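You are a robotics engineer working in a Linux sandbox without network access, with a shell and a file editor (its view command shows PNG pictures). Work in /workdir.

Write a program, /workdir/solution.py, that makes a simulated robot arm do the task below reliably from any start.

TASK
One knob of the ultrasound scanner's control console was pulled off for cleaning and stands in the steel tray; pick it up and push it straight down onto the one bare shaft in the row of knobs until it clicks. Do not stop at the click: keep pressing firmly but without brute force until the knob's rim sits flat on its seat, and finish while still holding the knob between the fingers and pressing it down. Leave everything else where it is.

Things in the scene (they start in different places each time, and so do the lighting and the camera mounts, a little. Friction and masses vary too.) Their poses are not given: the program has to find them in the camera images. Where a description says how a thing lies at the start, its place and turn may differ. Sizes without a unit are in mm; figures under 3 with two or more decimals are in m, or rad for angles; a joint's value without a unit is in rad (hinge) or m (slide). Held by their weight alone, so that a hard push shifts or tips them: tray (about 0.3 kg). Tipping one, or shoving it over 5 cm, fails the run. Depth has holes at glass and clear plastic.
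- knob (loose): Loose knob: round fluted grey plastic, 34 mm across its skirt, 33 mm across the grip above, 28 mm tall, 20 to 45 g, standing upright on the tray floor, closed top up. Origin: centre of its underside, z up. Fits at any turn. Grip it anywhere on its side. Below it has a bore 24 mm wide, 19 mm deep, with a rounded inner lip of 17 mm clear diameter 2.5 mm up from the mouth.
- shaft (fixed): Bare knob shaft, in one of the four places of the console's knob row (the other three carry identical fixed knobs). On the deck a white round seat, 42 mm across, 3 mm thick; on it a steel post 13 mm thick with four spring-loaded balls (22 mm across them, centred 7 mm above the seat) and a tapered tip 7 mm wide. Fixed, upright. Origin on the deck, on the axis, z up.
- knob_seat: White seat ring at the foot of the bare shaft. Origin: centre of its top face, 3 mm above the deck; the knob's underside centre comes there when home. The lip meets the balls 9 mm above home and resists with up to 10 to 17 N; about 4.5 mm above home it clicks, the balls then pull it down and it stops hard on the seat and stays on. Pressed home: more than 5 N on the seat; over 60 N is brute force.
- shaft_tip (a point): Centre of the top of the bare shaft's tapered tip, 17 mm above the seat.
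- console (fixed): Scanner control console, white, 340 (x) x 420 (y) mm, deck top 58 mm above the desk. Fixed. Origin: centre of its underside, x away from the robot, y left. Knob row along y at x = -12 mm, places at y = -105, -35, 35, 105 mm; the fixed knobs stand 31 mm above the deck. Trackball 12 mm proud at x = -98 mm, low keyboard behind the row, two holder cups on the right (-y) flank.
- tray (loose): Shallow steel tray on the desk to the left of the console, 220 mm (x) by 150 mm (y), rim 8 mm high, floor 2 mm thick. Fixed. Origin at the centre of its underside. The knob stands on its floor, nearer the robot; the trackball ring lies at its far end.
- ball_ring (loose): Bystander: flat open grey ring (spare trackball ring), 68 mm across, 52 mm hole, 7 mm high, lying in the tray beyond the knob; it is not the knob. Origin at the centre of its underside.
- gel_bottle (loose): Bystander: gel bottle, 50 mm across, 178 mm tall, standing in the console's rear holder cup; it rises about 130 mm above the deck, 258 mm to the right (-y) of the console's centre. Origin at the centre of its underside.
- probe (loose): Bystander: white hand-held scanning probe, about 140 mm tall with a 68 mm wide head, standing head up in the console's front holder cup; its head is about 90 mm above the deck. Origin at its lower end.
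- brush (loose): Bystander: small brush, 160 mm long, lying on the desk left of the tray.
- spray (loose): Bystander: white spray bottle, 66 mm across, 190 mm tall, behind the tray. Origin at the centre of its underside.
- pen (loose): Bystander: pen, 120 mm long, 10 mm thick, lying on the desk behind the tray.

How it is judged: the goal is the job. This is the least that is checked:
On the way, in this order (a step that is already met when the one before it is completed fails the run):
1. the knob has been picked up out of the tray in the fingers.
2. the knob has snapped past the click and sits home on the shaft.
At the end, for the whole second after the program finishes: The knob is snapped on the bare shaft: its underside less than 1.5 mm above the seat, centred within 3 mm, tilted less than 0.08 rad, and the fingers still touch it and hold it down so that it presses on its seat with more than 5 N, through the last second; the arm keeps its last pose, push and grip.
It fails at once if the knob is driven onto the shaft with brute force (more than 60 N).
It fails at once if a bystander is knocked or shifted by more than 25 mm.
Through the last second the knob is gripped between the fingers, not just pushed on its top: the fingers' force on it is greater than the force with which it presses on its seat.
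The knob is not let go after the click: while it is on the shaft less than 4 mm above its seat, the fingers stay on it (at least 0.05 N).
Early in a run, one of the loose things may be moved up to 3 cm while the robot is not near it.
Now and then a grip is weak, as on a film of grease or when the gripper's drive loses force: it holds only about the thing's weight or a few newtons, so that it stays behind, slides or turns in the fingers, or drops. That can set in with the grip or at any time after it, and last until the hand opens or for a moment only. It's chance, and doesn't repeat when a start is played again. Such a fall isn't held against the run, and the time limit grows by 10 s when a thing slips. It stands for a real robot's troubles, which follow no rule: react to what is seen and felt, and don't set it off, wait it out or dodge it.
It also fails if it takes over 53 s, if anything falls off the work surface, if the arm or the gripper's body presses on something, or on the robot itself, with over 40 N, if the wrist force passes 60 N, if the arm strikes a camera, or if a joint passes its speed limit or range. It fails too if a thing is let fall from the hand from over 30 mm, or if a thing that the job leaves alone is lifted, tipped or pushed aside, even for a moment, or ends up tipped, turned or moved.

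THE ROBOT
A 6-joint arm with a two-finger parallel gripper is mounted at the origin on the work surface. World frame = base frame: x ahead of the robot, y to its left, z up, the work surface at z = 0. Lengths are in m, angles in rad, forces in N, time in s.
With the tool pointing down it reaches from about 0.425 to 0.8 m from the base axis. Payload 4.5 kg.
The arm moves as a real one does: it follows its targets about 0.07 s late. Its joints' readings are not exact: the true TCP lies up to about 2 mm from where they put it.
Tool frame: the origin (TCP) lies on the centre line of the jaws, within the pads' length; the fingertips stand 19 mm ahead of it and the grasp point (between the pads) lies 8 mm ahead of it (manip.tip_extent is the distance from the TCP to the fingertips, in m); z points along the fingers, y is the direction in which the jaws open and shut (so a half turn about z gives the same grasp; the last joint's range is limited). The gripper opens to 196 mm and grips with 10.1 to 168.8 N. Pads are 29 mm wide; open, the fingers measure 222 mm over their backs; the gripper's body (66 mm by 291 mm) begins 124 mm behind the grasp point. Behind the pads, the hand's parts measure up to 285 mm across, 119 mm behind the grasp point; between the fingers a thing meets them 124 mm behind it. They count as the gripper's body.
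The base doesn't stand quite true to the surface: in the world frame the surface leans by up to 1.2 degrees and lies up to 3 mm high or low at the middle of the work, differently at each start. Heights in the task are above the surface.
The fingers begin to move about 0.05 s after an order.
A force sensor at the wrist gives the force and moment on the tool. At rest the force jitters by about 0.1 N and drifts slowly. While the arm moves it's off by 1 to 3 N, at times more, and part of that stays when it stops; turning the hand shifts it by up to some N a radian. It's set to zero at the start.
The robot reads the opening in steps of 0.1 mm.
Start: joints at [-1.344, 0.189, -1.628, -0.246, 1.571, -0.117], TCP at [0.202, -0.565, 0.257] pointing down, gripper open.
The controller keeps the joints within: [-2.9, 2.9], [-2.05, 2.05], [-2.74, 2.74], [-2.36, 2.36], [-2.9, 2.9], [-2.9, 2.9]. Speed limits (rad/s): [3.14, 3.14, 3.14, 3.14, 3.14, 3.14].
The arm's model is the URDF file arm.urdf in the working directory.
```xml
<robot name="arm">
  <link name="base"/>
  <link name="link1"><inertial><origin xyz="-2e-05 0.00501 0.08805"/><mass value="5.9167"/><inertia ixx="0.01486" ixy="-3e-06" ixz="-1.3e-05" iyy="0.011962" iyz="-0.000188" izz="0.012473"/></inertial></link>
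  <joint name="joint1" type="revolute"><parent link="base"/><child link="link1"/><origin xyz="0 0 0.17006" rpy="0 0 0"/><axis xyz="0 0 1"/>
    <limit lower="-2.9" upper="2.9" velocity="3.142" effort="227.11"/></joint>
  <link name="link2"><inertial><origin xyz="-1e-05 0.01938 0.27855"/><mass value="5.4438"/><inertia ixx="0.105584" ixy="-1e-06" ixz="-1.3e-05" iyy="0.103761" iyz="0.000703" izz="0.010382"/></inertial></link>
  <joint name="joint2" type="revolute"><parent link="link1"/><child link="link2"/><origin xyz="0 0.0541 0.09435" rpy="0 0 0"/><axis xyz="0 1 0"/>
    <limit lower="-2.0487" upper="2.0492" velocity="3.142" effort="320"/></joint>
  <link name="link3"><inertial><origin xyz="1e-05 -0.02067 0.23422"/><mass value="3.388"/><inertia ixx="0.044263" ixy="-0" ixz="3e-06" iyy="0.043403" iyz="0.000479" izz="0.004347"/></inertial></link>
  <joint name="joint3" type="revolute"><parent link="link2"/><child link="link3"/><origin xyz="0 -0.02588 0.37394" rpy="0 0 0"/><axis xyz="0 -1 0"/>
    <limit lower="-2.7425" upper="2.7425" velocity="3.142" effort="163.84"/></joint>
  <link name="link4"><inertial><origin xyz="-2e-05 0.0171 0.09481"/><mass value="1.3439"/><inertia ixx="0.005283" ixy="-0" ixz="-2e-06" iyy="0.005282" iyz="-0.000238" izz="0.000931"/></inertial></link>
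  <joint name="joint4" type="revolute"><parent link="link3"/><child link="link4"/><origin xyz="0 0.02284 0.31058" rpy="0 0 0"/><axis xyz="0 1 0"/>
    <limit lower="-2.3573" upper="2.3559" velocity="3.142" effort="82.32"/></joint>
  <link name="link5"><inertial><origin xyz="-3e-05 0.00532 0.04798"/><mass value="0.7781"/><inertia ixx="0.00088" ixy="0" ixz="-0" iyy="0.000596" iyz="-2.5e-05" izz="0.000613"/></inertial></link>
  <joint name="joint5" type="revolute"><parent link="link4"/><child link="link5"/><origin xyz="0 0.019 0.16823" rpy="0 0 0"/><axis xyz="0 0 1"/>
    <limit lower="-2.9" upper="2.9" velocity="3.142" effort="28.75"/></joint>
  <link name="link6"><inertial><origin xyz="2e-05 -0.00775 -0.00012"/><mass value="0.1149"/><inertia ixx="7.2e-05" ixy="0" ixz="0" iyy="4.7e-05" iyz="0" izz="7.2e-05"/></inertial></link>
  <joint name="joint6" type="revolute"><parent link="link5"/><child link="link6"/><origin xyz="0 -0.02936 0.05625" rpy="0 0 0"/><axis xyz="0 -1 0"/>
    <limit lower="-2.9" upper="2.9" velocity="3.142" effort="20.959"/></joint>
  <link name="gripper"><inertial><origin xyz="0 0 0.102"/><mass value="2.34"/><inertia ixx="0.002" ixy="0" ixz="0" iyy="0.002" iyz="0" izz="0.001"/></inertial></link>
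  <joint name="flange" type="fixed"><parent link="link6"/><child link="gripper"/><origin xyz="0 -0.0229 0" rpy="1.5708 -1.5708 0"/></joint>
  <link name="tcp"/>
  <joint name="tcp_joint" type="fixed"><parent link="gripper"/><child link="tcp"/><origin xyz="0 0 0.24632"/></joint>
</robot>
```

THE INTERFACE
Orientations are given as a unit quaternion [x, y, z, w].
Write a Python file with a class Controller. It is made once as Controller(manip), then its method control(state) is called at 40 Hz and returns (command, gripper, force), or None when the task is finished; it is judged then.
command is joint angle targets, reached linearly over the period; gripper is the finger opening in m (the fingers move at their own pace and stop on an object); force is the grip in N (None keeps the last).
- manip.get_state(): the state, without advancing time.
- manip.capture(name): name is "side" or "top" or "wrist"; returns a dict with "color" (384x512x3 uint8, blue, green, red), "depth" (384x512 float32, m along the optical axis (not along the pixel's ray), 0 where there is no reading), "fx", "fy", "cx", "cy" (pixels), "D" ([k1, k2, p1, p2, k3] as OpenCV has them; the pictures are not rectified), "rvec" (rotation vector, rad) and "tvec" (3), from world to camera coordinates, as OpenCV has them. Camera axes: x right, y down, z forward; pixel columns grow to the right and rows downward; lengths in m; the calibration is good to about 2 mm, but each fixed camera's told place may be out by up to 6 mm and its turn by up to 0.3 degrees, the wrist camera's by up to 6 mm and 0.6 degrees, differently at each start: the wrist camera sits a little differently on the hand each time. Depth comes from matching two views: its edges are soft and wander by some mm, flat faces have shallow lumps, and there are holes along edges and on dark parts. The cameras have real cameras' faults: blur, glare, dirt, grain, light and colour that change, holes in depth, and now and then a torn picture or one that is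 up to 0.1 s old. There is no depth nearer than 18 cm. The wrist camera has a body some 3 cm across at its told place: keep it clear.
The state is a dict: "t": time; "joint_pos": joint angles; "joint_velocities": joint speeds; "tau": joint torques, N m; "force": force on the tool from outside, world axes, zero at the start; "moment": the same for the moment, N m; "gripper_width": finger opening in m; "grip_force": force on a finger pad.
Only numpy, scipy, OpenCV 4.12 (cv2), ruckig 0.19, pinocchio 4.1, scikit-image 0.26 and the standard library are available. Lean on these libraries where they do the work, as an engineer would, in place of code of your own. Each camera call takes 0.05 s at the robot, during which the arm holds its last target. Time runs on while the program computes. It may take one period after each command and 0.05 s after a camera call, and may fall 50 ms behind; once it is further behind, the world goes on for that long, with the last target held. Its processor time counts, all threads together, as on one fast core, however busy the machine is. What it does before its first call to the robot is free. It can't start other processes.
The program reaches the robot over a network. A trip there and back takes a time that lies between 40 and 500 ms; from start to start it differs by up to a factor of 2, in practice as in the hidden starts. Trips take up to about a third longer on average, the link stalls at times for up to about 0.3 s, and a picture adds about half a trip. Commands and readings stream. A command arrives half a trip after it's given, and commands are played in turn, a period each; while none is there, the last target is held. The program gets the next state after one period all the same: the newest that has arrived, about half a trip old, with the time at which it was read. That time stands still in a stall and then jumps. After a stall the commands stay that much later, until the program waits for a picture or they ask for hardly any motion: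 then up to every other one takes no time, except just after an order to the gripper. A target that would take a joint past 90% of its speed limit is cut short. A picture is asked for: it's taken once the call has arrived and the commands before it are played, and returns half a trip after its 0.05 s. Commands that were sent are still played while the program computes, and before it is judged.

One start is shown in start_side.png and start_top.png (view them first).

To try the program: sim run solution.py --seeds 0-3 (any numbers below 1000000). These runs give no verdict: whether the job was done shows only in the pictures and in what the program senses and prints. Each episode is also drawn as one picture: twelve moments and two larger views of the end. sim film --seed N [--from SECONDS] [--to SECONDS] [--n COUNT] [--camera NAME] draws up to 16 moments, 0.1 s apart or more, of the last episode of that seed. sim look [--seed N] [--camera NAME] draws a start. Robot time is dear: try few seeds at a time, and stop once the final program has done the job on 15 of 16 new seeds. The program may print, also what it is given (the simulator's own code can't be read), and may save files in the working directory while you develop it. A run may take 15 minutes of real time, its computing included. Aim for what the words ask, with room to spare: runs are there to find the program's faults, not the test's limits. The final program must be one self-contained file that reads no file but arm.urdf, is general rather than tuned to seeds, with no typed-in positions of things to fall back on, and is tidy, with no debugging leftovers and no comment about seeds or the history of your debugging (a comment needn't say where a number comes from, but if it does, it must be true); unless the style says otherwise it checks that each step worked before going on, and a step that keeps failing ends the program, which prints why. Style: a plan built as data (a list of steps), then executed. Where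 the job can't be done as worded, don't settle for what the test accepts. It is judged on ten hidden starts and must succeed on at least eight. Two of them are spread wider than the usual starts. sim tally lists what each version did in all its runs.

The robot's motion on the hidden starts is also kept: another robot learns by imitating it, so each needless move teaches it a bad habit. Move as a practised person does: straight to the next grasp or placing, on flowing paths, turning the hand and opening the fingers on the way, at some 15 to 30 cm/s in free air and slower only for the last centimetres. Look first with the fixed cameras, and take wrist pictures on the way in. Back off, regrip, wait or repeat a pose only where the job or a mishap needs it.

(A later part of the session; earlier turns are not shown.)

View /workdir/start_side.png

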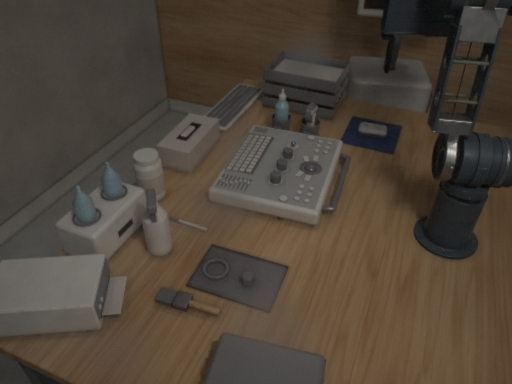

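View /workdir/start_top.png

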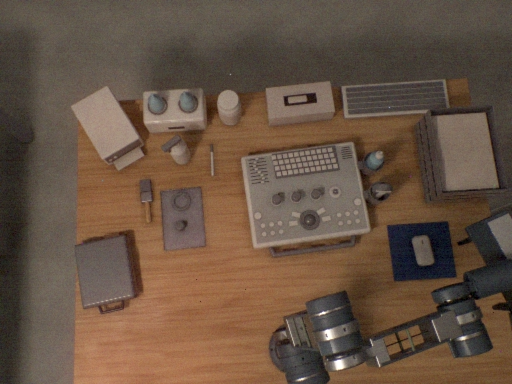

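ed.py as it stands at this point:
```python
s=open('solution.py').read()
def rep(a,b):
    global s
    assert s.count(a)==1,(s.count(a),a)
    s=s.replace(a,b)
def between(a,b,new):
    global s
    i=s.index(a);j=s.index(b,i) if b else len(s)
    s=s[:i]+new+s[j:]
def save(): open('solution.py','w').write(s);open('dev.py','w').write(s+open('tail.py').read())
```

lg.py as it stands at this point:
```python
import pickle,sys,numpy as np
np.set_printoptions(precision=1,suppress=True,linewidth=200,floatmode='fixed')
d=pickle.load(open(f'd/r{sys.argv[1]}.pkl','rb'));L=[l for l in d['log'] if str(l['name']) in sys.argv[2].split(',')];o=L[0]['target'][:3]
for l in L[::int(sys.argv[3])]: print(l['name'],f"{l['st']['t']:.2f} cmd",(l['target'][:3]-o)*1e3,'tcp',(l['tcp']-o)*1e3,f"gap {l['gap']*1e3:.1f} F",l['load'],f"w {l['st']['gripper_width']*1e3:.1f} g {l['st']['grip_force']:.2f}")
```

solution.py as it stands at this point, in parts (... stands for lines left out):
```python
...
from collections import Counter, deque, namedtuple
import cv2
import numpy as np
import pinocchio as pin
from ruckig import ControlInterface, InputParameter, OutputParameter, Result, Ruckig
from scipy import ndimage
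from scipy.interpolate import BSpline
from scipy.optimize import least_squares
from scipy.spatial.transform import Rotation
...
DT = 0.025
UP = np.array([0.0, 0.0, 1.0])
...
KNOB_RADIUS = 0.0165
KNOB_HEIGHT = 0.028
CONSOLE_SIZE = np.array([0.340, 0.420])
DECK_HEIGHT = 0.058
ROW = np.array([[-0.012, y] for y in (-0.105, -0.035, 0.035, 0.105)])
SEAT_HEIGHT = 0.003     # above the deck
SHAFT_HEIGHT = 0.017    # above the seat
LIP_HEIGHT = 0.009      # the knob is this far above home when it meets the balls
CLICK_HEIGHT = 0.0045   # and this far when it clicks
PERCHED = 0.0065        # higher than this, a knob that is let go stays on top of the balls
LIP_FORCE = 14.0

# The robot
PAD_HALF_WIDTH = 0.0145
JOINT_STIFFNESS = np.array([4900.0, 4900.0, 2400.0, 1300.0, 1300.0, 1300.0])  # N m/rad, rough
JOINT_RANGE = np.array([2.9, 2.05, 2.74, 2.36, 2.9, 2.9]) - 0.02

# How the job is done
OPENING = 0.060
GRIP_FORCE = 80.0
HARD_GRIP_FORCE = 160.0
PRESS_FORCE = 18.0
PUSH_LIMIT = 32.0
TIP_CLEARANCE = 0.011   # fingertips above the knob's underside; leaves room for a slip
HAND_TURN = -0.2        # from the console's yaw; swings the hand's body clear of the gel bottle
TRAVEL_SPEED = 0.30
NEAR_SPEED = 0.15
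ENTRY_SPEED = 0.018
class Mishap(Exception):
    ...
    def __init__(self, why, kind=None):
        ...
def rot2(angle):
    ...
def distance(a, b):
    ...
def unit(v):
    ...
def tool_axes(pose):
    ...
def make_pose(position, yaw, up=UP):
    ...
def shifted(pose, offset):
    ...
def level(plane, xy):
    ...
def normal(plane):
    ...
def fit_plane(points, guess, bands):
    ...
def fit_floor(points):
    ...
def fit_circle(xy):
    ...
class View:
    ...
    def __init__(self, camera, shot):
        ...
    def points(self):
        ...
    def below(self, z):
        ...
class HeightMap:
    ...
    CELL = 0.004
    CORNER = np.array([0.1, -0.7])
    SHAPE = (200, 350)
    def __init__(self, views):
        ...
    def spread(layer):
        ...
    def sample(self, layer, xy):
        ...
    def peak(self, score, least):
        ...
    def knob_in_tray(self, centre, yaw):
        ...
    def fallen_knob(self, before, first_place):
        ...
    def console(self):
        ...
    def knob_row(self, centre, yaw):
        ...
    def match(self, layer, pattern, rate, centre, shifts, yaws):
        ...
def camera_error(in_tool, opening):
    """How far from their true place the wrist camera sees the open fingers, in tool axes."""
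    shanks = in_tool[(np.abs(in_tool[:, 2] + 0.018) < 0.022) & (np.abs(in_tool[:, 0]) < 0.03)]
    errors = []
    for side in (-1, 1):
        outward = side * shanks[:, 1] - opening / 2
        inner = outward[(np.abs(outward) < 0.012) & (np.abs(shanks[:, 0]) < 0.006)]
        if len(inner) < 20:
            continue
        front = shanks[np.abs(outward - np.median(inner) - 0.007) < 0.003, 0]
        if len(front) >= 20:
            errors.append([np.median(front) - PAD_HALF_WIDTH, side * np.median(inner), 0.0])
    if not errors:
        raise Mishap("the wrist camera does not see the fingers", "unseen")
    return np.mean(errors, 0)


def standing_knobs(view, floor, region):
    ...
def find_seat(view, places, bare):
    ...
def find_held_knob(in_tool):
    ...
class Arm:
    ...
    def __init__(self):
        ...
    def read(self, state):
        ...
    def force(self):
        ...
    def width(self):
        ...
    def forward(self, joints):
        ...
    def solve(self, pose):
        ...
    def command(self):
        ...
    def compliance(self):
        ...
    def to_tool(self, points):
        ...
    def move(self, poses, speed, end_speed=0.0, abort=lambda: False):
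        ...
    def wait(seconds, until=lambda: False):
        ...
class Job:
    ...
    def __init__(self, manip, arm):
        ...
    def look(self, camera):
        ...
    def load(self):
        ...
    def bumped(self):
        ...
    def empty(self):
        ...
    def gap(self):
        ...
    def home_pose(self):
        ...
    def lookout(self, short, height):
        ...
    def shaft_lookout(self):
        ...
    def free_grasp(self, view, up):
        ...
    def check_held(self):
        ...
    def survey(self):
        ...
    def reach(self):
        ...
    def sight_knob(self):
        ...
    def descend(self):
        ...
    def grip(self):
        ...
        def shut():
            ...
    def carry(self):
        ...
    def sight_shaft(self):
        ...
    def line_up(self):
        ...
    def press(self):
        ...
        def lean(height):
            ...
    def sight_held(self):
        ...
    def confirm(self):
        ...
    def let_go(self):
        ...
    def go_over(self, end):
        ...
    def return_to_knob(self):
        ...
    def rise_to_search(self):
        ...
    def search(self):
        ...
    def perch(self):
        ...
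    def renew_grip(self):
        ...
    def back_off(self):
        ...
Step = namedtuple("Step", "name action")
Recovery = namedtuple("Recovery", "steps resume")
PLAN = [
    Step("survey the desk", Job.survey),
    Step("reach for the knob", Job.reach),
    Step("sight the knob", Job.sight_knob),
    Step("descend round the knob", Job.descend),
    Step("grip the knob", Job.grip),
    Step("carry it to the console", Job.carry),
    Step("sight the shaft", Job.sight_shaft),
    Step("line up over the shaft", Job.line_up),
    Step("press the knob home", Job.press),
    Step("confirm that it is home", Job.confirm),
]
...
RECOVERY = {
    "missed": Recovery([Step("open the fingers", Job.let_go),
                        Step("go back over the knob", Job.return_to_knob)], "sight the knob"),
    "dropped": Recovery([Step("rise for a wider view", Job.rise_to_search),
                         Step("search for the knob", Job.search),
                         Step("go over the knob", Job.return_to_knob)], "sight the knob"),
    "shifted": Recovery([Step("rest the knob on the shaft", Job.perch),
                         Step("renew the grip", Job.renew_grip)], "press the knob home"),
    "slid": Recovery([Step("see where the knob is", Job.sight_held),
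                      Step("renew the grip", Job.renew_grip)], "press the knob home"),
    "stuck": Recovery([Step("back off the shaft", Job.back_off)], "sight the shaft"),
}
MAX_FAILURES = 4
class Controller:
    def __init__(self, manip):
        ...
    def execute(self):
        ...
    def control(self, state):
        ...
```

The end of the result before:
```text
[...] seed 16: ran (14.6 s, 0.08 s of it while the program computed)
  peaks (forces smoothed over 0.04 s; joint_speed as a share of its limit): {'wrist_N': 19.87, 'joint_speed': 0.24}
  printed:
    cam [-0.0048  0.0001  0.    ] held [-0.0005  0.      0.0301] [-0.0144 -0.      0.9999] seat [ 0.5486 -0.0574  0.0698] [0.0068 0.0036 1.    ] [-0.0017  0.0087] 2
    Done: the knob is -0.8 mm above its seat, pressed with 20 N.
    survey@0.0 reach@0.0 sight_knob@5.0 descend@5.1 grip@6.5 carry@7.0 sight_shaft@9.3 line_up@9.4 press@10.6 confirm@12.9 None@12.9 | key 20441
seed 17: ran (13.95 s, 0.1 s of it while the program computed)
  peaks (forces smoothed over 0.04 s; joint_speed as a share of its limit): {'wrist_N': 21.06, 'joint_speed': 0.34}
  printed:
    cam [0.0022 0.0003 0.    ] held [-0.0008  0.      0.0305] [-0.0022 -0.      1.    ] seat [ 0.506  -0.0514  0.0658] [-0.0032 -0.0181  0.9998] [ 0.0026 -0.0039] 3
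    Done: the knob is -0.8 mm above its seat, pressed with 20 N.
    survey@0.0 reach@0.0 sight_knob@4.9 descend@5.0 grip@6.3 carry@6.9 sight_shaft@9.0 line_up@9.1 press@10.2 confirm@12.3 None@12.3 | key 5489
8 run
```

```bash
cd /workdir; python3 - <<'E'
from ed import *
rep("PAD_HALF_WIDTH = 0.0145","FINGER_HALF_WIDTH = 0.012   # as it shows in the wrist camera's depth")
rep("- PAD_HALF_WIDTH","- FINGER_HALF_WIDTH");save()
E
python3 lg.py 57809 press,confirm 4; python3 lg.py 36606 press,confirm 4
cat > inj.sh <<'E'
# inj.sh seeds step from to width [force]
cat dev.py > inj.py; cat >> inj.py <<F
    def fault(s,name,r):
        if name=='$2' and s.seen[name]==1 and s.n==$3: s.left=$4-$3
        if r[1]>0.04: s.left=0
        if getattr(s,'left',0)>0:
            s.left-=1;return r[0],$5,${6:-r[2]}
        return r
F
echo "== $*"; sim run inj.py --seeds $1 | grep -v -e printed: -e ' run$'
E
bash inj.sh 20 carry 0 22 0.036; bash inj.sh 21 carry 30 38 0.036;  bash inj.sh 22 carry 45 53 0.036; bash inj.sh 23 carry 70 78 0.036; bash inj.sh 24 press 10 900 0.0 10.1;  bash inj.sh 25 press 25 900 0.0335
```

```text
press 10.93 cmd [0.0 0.0 0.0] tcp [-3.3 -1.4 13.3] gap 30.9 F [1.7 0.8 1.0] w 31.6 g 80.00
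press 11.03 cmd [ 0.0  0.0 -1.8] tcp [ 0.4 -0.8  6.4] gap 24.0 F [ 2.2  0.8 -0.4] w 31.6 g 80.00
press 11.15 cmd [ 0.0  0.0 -3.6] tcp [ 0.3 -0.5  1.3] gap 18.9 F [ 0.8 -0.5 -0.3] w 31.6 g 80.00
press 11.22 cmd [ 0.1  0.0 -5.4] tcp [ 0.4 -0.4  0.3] gap 17.9 F [-0.0 -0.5 -0.3] w 31.6 g 80.00
press 11.34 cmd [ 0.1  0.0 -7.2] tcp [ 0.3 -0.2 -1.8] gap 15.8 F [ 0.3 -0.6 -0.0] w 31.6 g 80.00
press 11.43 cmd [-0.1  0.1 -8.8] tcp [ 0.2 -0.1 -3.5] gap 14.0 F [ 0.1 -0.1  0.0] w 31.6 g 80.00
press 11.54 cmd [ -1.1   0.4 -10.2] tcp [ 0.2 -0.1 -5.6] gap 11.9 F [-0.2 -0.6 -0.0] w 31.6 g 80.00
press 11.64 cmd [ -2.1   0.7 -11.6] tcp [ 0.1 -0.0 -7.4] gap 10.1 F [ 0.6 -0.3  0.1] w 31.6 g 80.00
press 11.74 cmd [ -0.9   0.3 -12.9] tcp [-0.2  0.1 -9.0] gap 8.6 F [ 0.6 -0.7  0.1] w 31.6 g 80.00
press 11.82 cmd [  0.2   0.0 -14.1] tcp [-0.7  0.2 -9.9] gap 7.7 F [-0.1 -1.4  2.6] w 31.6 g 80.00
press 11.93 cmd [  0.2   0.0 -15.2] tcp [ -0.6   0.1 -10.5] gap 7.1 F [-2.1 -1.4  9.3] w 31.6 g 80.01
press 12.03 cmd [  0.2   0.0 -16.3] tcp [ -0.0  -0.1 -12.0] gap 5.6 F [-3.2 -2.0 11.9] w 31.6 g 80.01
press 12.15 cmd [  0.2   0.0 -17.2] tcp [ -0.2  -0.1 -14.5] gap 3.1 F [-2.7 -2.5  2.9] w 31.6 g 80.00
press 12.24 cmd [ -0.4   0.2 -18.2] tcp [ -0.4  -0.0 -15.9] gap 1.6 F [-1.3 -2.0 -2.4] w 31.6 g 79.99
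press 12.34 cmd [ -1.2   0.4 -19.1] tcp [ -0.5   0.0 -17.2] gap 0.4 F [-0.6 -2.3 -5.0] w 31.6 g 80.00
press 12.44 cmd [ -1.8   0.6 -19.8] tcp [ -0.4  -0.0 -18.0] gap -0.4 F [-0.8 -2.9 -5.1] w 31.6 g 80.00
press 12.55 cmd [ -2.2   0.8 -20.2] tcp [ -0.4   0.0 -18.3] gap -0.7 F [ 0.6 -2.5 -3.8] w 31.6 g 79.99
press 12.61 cmd [ -2.6   0.9 -20.6] tcp [ -0.6   0.1 -18.4] gap -0.9 F [ 0.8 -2.2 -0.3] w 31.6 g 80.00
press 12.73 cmd [ -2.9   0.9 -20.9] tcp [ -0.6   0.1 -18.5] gap -0.9 F [ 1.7 -2.7  3.8] w 31.6 g 80.00
press 12.84 cmd [ -3.1   1.0 -21.2] tcp [ -0.6   0.1 -18.5] gap -0.9 F [ 2.5 -2.8  7.5] w 31.6 g 80.00
press 12.93 cmd [ -3.3   1.1 -21.4] tcp [ -0.6   0.1 -18.5] gap -1.0 F [ 2.6 -2.7  9.3] w 31.6 g 80.00
press 13.04 cmd [ -3.4   1.1 -21.5] tcp [ -0.6   0.1 -18.5] gap -1.0 F [ 2.5 -2.6 11.1] w 31.6 g 80.01
press 13.13 cmd [ -3.5   1.1 -21.7] tcp [ -0.6   0.1 -18.5] gap -1.0 F [ 2.6 -2.8 12.1] w 31.6 g 80.01
press 13.24 cmd [ -3.6   1.2 -21.8] tcp [ -0.6   0.1 -18.6] gap -1.0 F [ 2.7 -2.7 12.9] w 31.6 g 80.01
press 13.34 cmd [ -3.7   1.2 -21.9] tcp [ -0.6   0.1 -18.6] gap -1.0 F [ 2.6 -2.8 14.0] w 31.6 g 80.01
press 10.46 cmd [0.0 0.0 0.0] tcp [-0.5 -0.1  7.6] gap 25.2 F [1.4 0.4 0.4] w 31.4 g 80.00
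press 10.57 cmd [ 0.0  0.0 -1.8] tcp [ 0.1 -0.1  2.0] gap 19.6 F [ 0.2  0.3 -0.7] w 31.4 g 80.00
press 10.67 cmd [ 0.0  0.0 -3.6] tcp [ 0.2 -0.1  0.3] gap 17.8 F [-0.2  0.1 -0.1] w 31.4 g 80.00
press 10.77 cmd [ 0.1  0.0 -5.4] tcp [ 0.3 -0.1 -1.2] gap 16.3 F [-0.2 -0.3  0.7] w 31.4 g 80.00
press 10.87 cmd [ 0.1  0.0 -7.2] tcp [ 0.2 -0.1 -3.1] gap 14.4 F [-0.1 -0.3  0.3] w 31.4 g 80.00
press 10.97 cmd [-0.1  0.0 -8.8] tcp [ 0.2 -0.1 -5.0] gap 12.5 F [-0.5 -0.1  0.2] w 31.4 g 80.00
press 11.06 cmd [ -1.2   0.0 -10.3] tcp [ 0.2 -0.1 -6.7] gap 10.9 F [0.1 0.0 0.5] w 31.4 g 80.00
press 11.16 cmd [ -2.0   0.0 -11.7] tcp [ 0.0 -0.1 -8.4] gap 9.2 F [-0.1 -0.2  0.6] w 31.4 g 80.00
press 11.27 cmd [ -0.8   0.0 -13.0] tcp [ 0.0 -0.1 -8.9] gap 8.6 F [-1.0 -1.3  6.9] w 31.4 g 80.01
press 11.36 cmd [  0.2   0.0 -14.2] tcp [ 0.0 -0.1 -9.2] gap 8.4 F [-2.8 -0.1 13.4] w 31.4 g 80.01
press 11.47 cmd [  0.2   0.0 -15.0] tcp [  0.2  -0.3 -11.0] gap 6.6 F [-5.4 -1.7 16.2] w 31.4 g 80.01
press 11.57 cmd [  0.2   0.0 -16.0] tcp [ -0.8  -0.3 -14.5] gap 3.1 F [-3.3 -2.5  3.3] w 31.4 g 80.00
press 11.67 cmd [  0.2   0.0 -17.0] tcp [ -0.9  -0.3 -16.0] gap 1.6 F [-2.0 -1.5 -3.6] w 31.4 g 80.00
press 11.76 cmd [ -0.1   0.0 -17.9] tcp [ -0.7  -0.3 -16.9] gap 0.7 F [-2.5 -1.3 -5.3] w 31.4 g 80.00
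press 11.87 cmd [ -0.9   0.0 -18.8] tcp [ -0.2  -0.2 -17.4] gap 0.1 F [-2.7 -1.1 -4.3] w 31.4 g 80.00
press 11.97 cmd [ -1.6   0.0 -19.7] tcp [  0.2  -0.1 -17.6] gap -0.1 F [-2.5 -0.6 -1.3] w 31.4 g 80.00
press 12.07 cmd [ -2.0   0.0 -20.2] tcp [  0.1  -0.2 -17.8] gap -0.2 F [-1.9 -1.5  2.1] w 31.4 g 80.00
press 12.16 cmd [ -2.2   0.0 -20.5] tcp [  0.2  -0.2 -17.8] gap -0.3 F [-2.0 -2.1  8.3] w 31.4 g 80.01
press 12.26 cmd [ -2.3   0.0 -20.6] tcp [  0.2  -0.2 -17.9] gap -0.3 F [-5.2 -2.4 14.8] w 31.4 g 80.01
confirm 12.36 cmd [ -2.4   0.0 -20.6] tcp [  0.2  -0.2 -17.9] gap -0.3 F [-8.1 -2.6 20.2] w 31.4 g 80.02
== 20 carry 0 22 0.036
seed 20: ran (19.8 s, 0.09 s of it while the program computed)
  peaks (forces smoothed over 0.04 s; joint_speed as a share of its limit): {'wrist_N': 17.82, 'joint_speed': 0.35}
    Trying to carry it to the console: the knob fell on the way.
    cam [0.0006 0.0009 0.    ] held [0.0005 0.     0.0298] [-0.0129 -0.      0.9999] seat [ 0.4627 -0.2103  0.0681] [-0.0106  0.0028  0.9999] [-0.011   0.0115] 0
    Done: the knob is -0.6 mm above its seat, pressed with 16 N.
    survey@0.0 reach@0.0 sight_knob@4.7 descend@4.8 grip@6.2 carry@6.7 rise_to_search@7.8 search@9.0 return_to_knob@9.1 sight_knob@10.3 descend@10.4 grip@11.8 carry@12.2 sight_shaft@14.9 line_up@15.0 press@16.0 confirm@18.2 None@18.2 | key 59047
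seed 20 drawn, picture: /workdir/pics/film_22_20.png
== 21 carry 30 38 0.036
seed 21: ran (13.7 s, 0.08 s of it while the program computed)
  peaks (forces smoothed over 0.04 s; joint_speed as a share of its limit): {'wrist_N': 6.74, 'joint_speed': 0.35}
    Trying to carry it to the console: the knob fell on the way.
    Trying to sight the knob: the wrist camera sees no upright knob.
    Trying to sight the knob: the wrist camera sees no upright knob.
    Trying to sight the knob: the wrist camera sees no upright knob.
    Giving up, could not sight the knob: the wrist camera sees no upright knob.
    survey@0.0 reach@0.0 sight_knob@4.3 descend@4.4 grip@5.8 carry@6.2 rise_to_search@7.8 search@9.1 return_to_knob@9.2 sight_knob@10.9 None@12.1 | key 78838
seed 21 drawn, picture: /workdir/pics/film_23_21.png
== 22 carry 45 53 0.036
seed 22: ran (22.63 s, 0.08 s of it while the program computed)
  peaks (forces smoothed over 0.04 s; joint_speed as a share of its limit): {'wrist_N': 23.91, 'joint_speed': 0.45}
    Trying to carry it to the console: the knob fell on the way.
    cam [0.0002 0.0014 0.    ] held [-0.0018  0.      0.0307] [-0.0043  0.      1.    ] seat [ 0.5684 -0.1532  0.0617] [0.0037 0.0017 1.    ] [0.0003 0.0033] 1
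    Done: the knob is -1.5 mm above its seat, pressed with 23 N.
    survey@0.0 reach@0.0 sight_knob@4.7 descend@5.0 grip@6.5 carry@7.1 rise_to_search@9.2 search@10.6 return_to_knob@10.7 sight_knob@12.0 descend@12.1 grip@14.8 carry@15.2 sight_shaft@17.4 line_up@17.5 press@18.6 confirm@20.9 None@21.0 | key 11343
seed 22 drawn, picture: /workdir/pics/film_24_22.png
== 23 carry 70 78 0.036
seed 23: ran (16.09 s, 0.13 s of it while the program computed)
  peaks (forces smoothed over 0.04 s; joint_speed as a share of its limit): {'wrist_N': 3.59, 'joint_speed': 0.32}
    Trying to carry it to the console: the knob fell on the way.
    Trying to sight the knob: the wrist camera sees no upright knob.
    Trying to sight the knob: the wrist camera sees no upright knob.
    Trying to sight the knob: the wrist camera sees no upright knob.
    Giving up, could not sight the knob: the wrist camera sees no upright knob.
    survey@0.0 reach@0.0 sight_knob@4.8 descend@4.9 grip@6.3 carry@6.9 rise_to_search@9.4 search@10.6 return_to_knob@10.7 sight_knob@12.6 None@14.3 | key 21393
seed 23 drawn, picture: /workdir/pics/film_25_23.png
== 24 press 10 900 0.0 10.1
seed 24: ran (15.08 s, 0.08 s of it while the program computed)
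  peaks (forces smoothed over 0.04 s; joint_speed as a share of its limit): {'wrist_N': 15.19, 'joint_speed': 0.28}
    cam [ 0.0062 -0.0043  0.    ] held [-0.0002  0.      0.0305] [0.0068 0.     1.    ] seat [ 0.4772 -0.0176  0.0602] [-0.0166 -0.0269  0.9995] [-0.0036  0.0029] 2
    Done: the knob is -1.2 mm above its seat, pressed with 15 N.
    survey@0.0 reach@0.0 sight_knob@5.1 descend@5.2 grip@6.6 carry@7.1 sight_shaft@9.3 line_up@9.4 press@10.5 confirm@13.4 None@13.4 | key 79844
seed 24 drawn, picture: /workdir/pics/film_26_24.png
== 25 press 25 900 0.0335
seed 25: ran (17.73 s, 0.08 s of it while the program computed)
  peaks (forces smoothed over 0.04 s; joint_speed as a share of its limit): {'wrist_N': 15.49, 'joint_speed': 0.28}
    cam [-0.0009 -0.0034  0.    ] held [-0.0002  0.      0.0304] [-0.0183 -0.      0.9998] seat [ 0.486  -0.096   0.0668] [ 0.0086 -0.0056  0.9999] [0.005  0.0009] 1
    Trying to press the knob home: the fingers slide down the knob.
    Done: the knob is -1.0 mm above its seat, pressed with 15 N.
    survey@0.0 reach@0.0 sight_knob@5.3 descend@5.4 grip@6.8 carry@7.2 sight_shaft@9.8 line_up@9.9 press@11.1 sight_held@12.2 renew_grip@12.2 press@13.8 confirm@16.0 None@16.0 | key 50457
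seed 25 drawn, picture: /workdir/pics/film_27_25.png
```

View /workdir/pics/film_23_21.png

View /workdir/pics/film_25_23.png

```bash
cd /workdir; sim run dev.py --seeds 30-41 | grep -v -e drawn -e printed:
```

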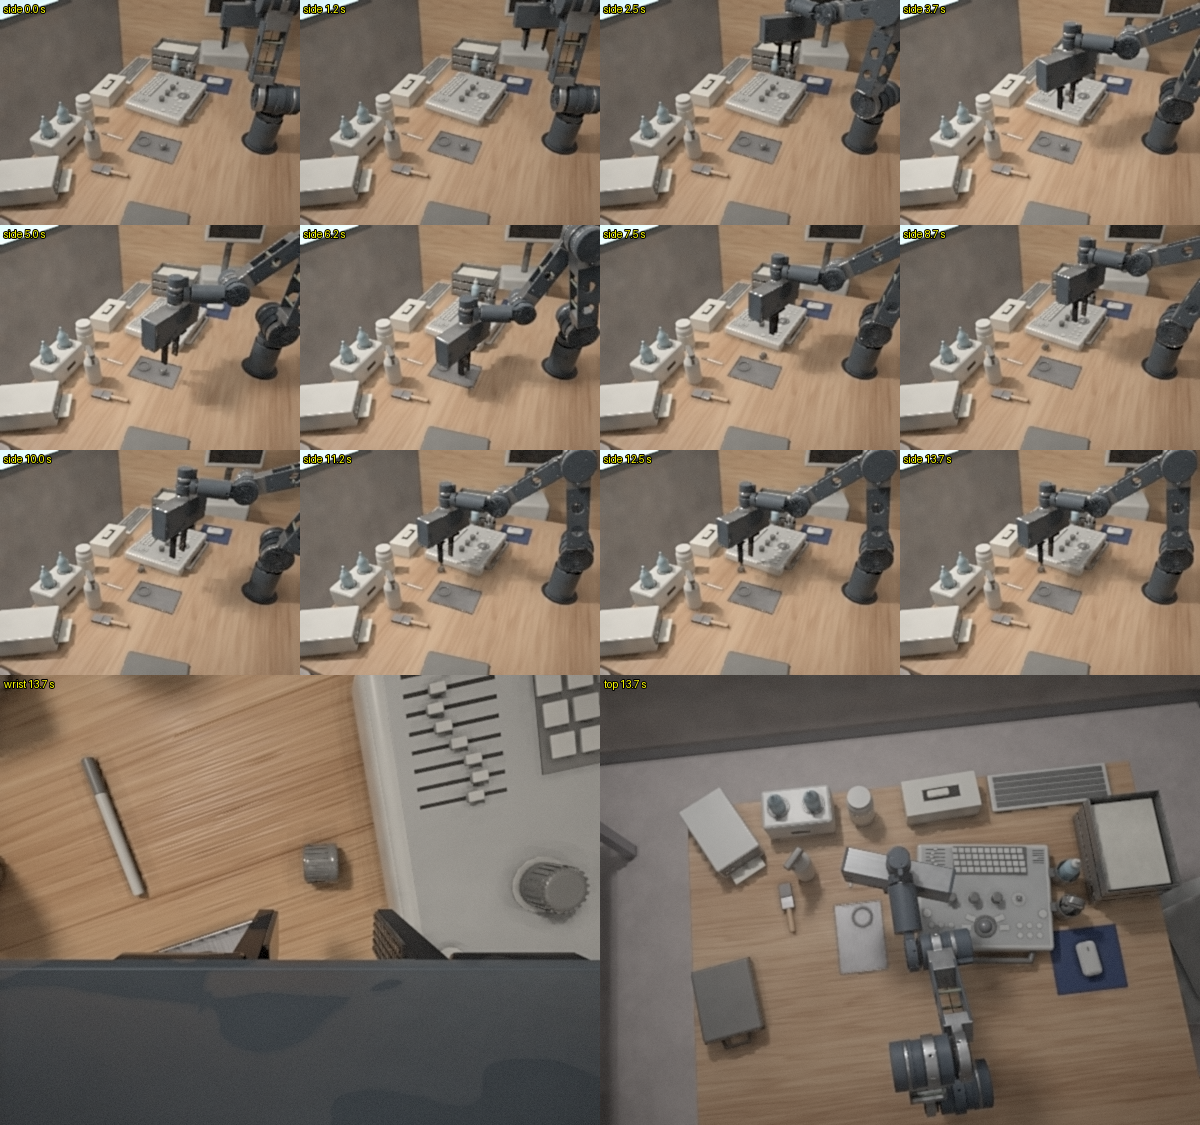

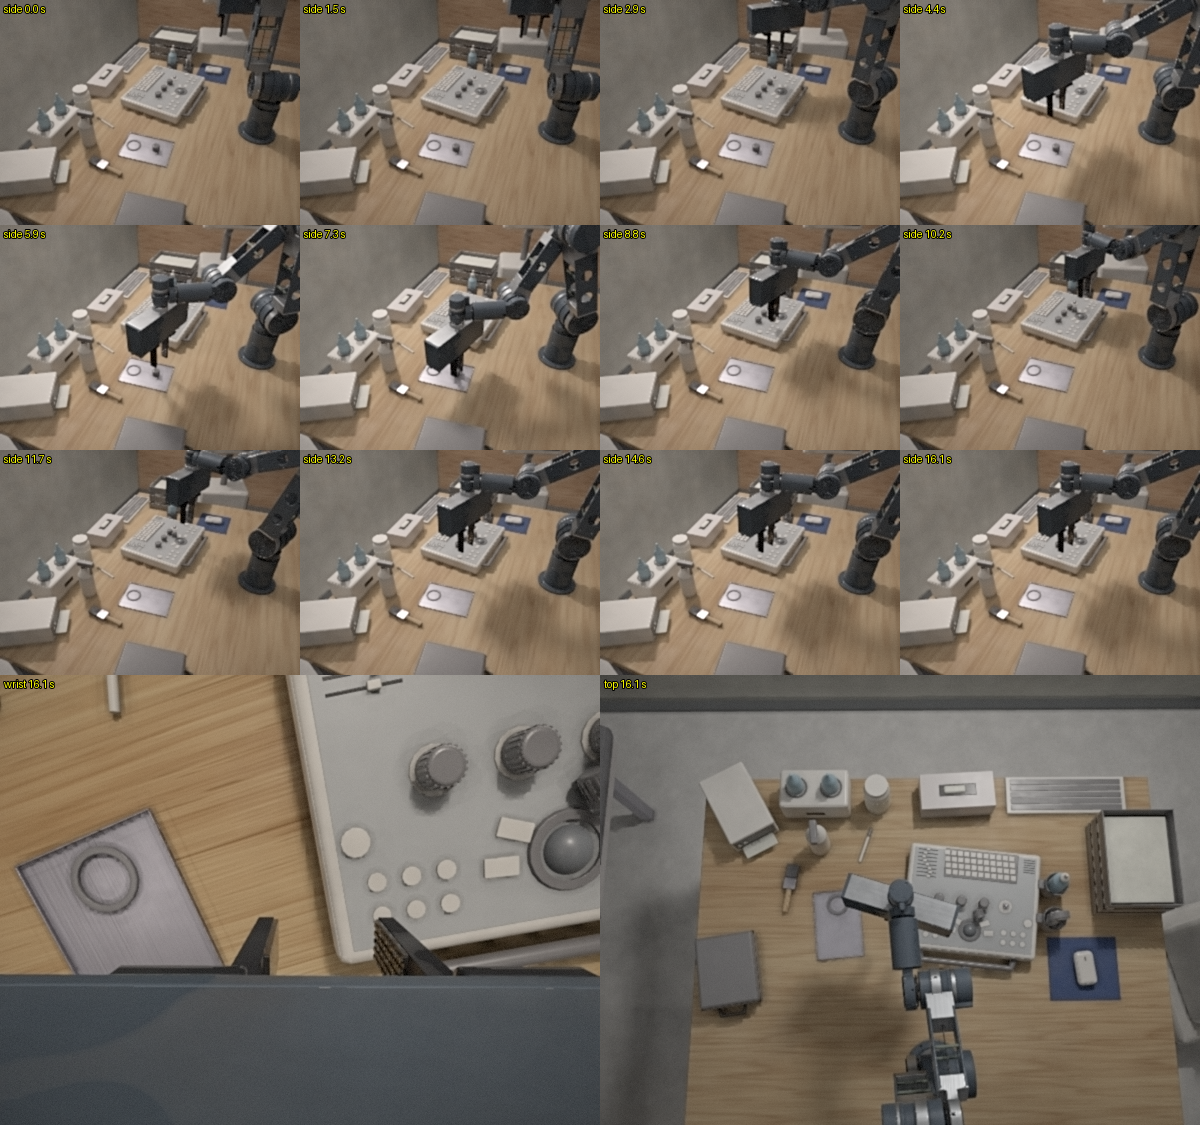

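```text
seed 30: ran (13.97 s, 0.11 s of it while the program computed)
  peaks (forces smoothed over 0.04 s; joint_speed as a share of its limit): {'wrist_N': 22.03, 'joint_speed': 0.33}
    cam [-0.0013  0.0004  0.    ] held [-0.0018  0.      0.0305] [-0.0027  0.      1.    ] seat [ 0.5682 -0.287   0.0641] [-0.0257 -0.0022  0.9997] [-0.0079  0.0036] 0
    Done: the knob is -1.4 mm above its seat, pressed with 20 N.
    survey@0.0 reach@0.0 sight_knob@4.5 descend@4.6 grip@6.0 carry@6.5 sight_shaft@9.1 line_up@9.2 press@10.3 confirm@12.3 None@12.3 | key 76993
seed 31: ran (15.09 s, 0.09 s of it while the program computed)
  peaks (forces smoothed over 0.04 s; joint_speed as a share of its limit): {'wrist_N': 16.74, 'joint_speed': 0.27}
    cam [0.0045 0.0052 0.    ] held [-0.0011  0.      0.0307] [-0.0094 -0.      1.    ] seat [ 0.5569 -0.0184  0.0659] [-0.0177 -0.0062  0.9998] [0.0011 0.0059] 3
    Done: the knob is -1.1 mm above its seat, pressed with 17 N.
    survey@0.0 reach@0.0 sight_knob@5.1 descend@5.2 grip@6.7 carry@7.2 sight_shaft@9.3 line_up@9.4 press@10.7 confirm@13.3 None@13.3 | key 23742
seed 32: ran (15.22 s, 0.1 s of it while the program computed)
  peaks (forces smoothed over 0.04 s; joint_speed as a share of its limit): {'wrist_N': 20.65, 'joint_speed': 0.28}
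    cam [ 0.0008 -0.0004  0.    ] held [-0.001   0.      0.0299] [-0.0098 -0.      1.    ] seat [ 0.4745 -0.0666  0.0652] [-0.0106 -0.0113  0.9999] [-0.0027 -0.0005] 1
    Done: the knob is -0.6 mm above its seat, pressed with 17 N.
    survey@0.0 reach@0.0 sight_knob@5.2 descend@5.3 grip@6.7 carry@7.5 sight_shaft@9.8 line_up@9.9 press@11.1 confirm@13.4 None@13.5 | key 43978
seed 33: ran (16.19 s, 0.1 s of it while the program computed)
  peaks (forces smoothed over 0.04 s; joint_speed as a share of its limit): {'wrist_N': 33.2, 'joint_speed': 0.23}
    cam [0.0063 0.0007 0.    ] held [-0.0017  0.      0.0299] [-0.0123 -0.      0.9999] seat [ 0.5214 -0.0562  0.0624] [ 0.0112 -0.0042  0.9999] [-0.0007  0.0042] 1
    Trying to press the knob home: the fingers slide down the knob.
    Done: the knob is -1.1 mm above its seat, pressed with 18 N.
    survey@0.0 reach@0.0 sight_knob@5.3 descend@5.4 grip@6.8 carry@7.4 sight_shaft@9.9 line_up@10.0 press@11.2 sight_held@13.4 press@13.4 confirm@14.4 None@14.4 | key 97844
seed 34: ran (14.38 s, 0.07 s of it while the program computed)
  peaks (forces smoothed over 0.04 s; joint_speed as a share of its limit): {'wrist_N': 14.82, 'joint_speed': 0.35}
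    cam [-0.0022 -0.0015  0.    ] held [-0.0004  0.      0.0304] [-0.0153 -0.      0.9999] seat [ 0.487  -0.1664  0.0604] [ 0.0031 -0.004   1.    ] [-0.0005  0.0067] 1
    Done: the knob is -1.0 mm above its seat, pressed with 15 N.
    survey@0.0 reach@0.0 sight_knob@4.3 descend@4.6 grip@6.1 carry@6.6 sight_shaft@8.9 line_up@9.1 press@10.2 confirm@12.7 None@12.7 | key 9147
seed 35: ran (19.76 s, 0.08 s of it while the program computed)
  peaks (forces smoothed over 0.04 s; joint_speed as a share of its limit): {'wrist_N': 17.47, 'joint_speed': 0.25}
    Trying to carry it to the console: the knob stayed behind.
    cam [-0.0018  0.0012  0.    ] held [-0.0006  0.      0.0307] [-0.0097  0.      1.    ] seat [ 0.5415 -0.0682  0.0598] [ 0.0033 -0.0201  0.9998] [-0.0006  0.0016] 1
    Done: the knob is -1.5 mm above its seat, pressed with 18 N.
    survey@0.0 reach@0.0 sight_knob@5.2 descend@5.3 grip@6.8 carry@7.3 let_go@8.3 return_to_knob@8.8 sight_knob@9.7 descend@9.8 grip@11.2 carry@11.7 sight_shaft@14.1 line_up@14.2 press@15.6 confirm@18.0 None@18.0 | key 3691
seed 36: ran (15.56 s, 0.15 s of it while the program computed)
  peaks (forces smoothed over 0.04 s; joint_speed as a share of its limit): {'wrist_N': 17.95, 'joint_speed': 0.33}
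    cam [0.0025 0.0028 0.    ] held [-0.0009  0.      0.0306] [-0.0022 -0.      1.    ] seat [ 0.4092 -0.1755  0.0652] [ 0.002 -0.004  1.   ] [0.0018 0.0071] 0
    Done: the knob is -1.7 mm above its seat, pressed with 19 N.
    survey@0.0 reach@0.0 sight_knob@5.2 descend@5.3 grip@6.9 carry@7.3 sight_shaft@10.0 line_up@10.1 press@11.3 confirm@13.8 None@13.8 | key 59047
seed 37: ran (15.31 s, 0.1 s of it while the program computed)
  peaks (forces smoothed over 0.04 s; joint_speed as a share of its limit): {'wrist_N': 15.96, 'joint_speed': 0.28}
    cam [ 0.0003 -0.0005  0.    ] held [-0.0011  0.      0.0304] [-0.0036  0.      1.    ] seat [ 0.5002 -0.11    0.0626] [-0.0046  0.0161  0.9999] [-0.006  0.004] 0
    Done: the knob is -1.4 mm above its seat, pressed with 16 N.
    survey@0.0 reach@0.0 sight_knob@5.3 descend@5.4 grip@6.9 carry@7.3 sight_shaft@10.0 line_up@10.1 press@11.2 confirm@13.6 None@13.6 | key 87635
seed 38: ran (14.05 s, 0.07 s of it while the program computed)
  peaks (forces smoothed over 0.04 s; joint_speed as a share of its limit): {'wrist_N': 19.32, 'joint_speed': 0.4}
    cam [-0.0018  0.0018  0.    ] held [-0.0003  0.      0.0307] [ 0.0138 -0.      0.9999] seat [ 0.4397 -0.039   0.0668] [-0.0103  0.0076  0.9999] [0.0045 0.0007] 3
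    Done: the knob is -1.2 mm above its seat, pressed with 19 N.
    survey@0.0 reach@0.0 sight_knob@4.7 descend@4.8 grip@6.2 carry@6.6 sight_shaft@8.7 line_up@8.8 press@9.9 confirm@12.4 None@12.4 | key 84042
seed 39: ran (14.42 s, 0.07 s of it while the program computed)
  peaks (forces smoothed over 0.04 s; joint_speed as a share of its limit): {'wrist_N': 19.8, 'joint_speed': 0.28}
    cam [0.0029 0.0033 0.    ] held [0.0006 0.     0.0297] [0.0033 0.     1.    ] seat [0.5056 0.1094 0.0631] [-0.0097 -0.0255  0.9996] [-0.0084  0.0027] 3
    Done: the knob is -0.4 mm above its seat, pressed with 19 N.
    survey@0.0 reach@0.0 sight_knob@5.3 descend@5.4 grip@6.8 carry@7.3 sight_shaft@9.2 line_up@9.3 press@10.6 confirm@12.7 None@12.7 | key 80160
seed 40: ran (14.11 s, 0.07 s of it while the program computed)
  peaks (forces smoothed over 0.04 s; joint_speed as a share of its limit): {'wrist_N': 25.0, 'joint_speed': 0.33}
    cam [ 0.0004 -0.0034  0.    ] held [-0.      0.      0.0301] [ 0.012  -0.      0.9999] seat [ 0.4984 -0.1813  0.0626] [ 0.0163 -0.003   0.9999] [-0.0035  0.0061] 0
    Done: the knob is -0.9 mm above its seat, pressed with 23 N.
    survey@0.0 reach@0.0 sight_knob@4.8 descend@4.9 grip@6.3 carry@6.7 sight_shaft@9.3 line_up@9.4 press@10.5 confirm@12.4 None@12.5 | key 83455
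seed 41: ran (14.77 s, 0.07 s of it while the program computed)
  peaks (forces smoothed over 0.04 s; joint_speed as a share of its limit): {'wrist_N': 26.58, 'joint_speed': 0.33}
    cam [0.0036 0.0009 0.    ] held [0.0002 0.     0.0301] [ 0.0051 -0.      1.    ] seat [ 0.5376 -0.2197  0.0753] [0.0022 0.0159 0.9999] [0.0002 0.0004] 0
    Done: the knob is -0.6 mm above its seat, pressed with 23 N.
    survey@0.0 reach@0.0 sight_knob@4.7 descend@4.8 grip@6.4 carry@7.0 sight_shaft@9.5 line_up@9.6 press@10.8 confirm@12.9 None@13.0 | key 69902
12 run
```

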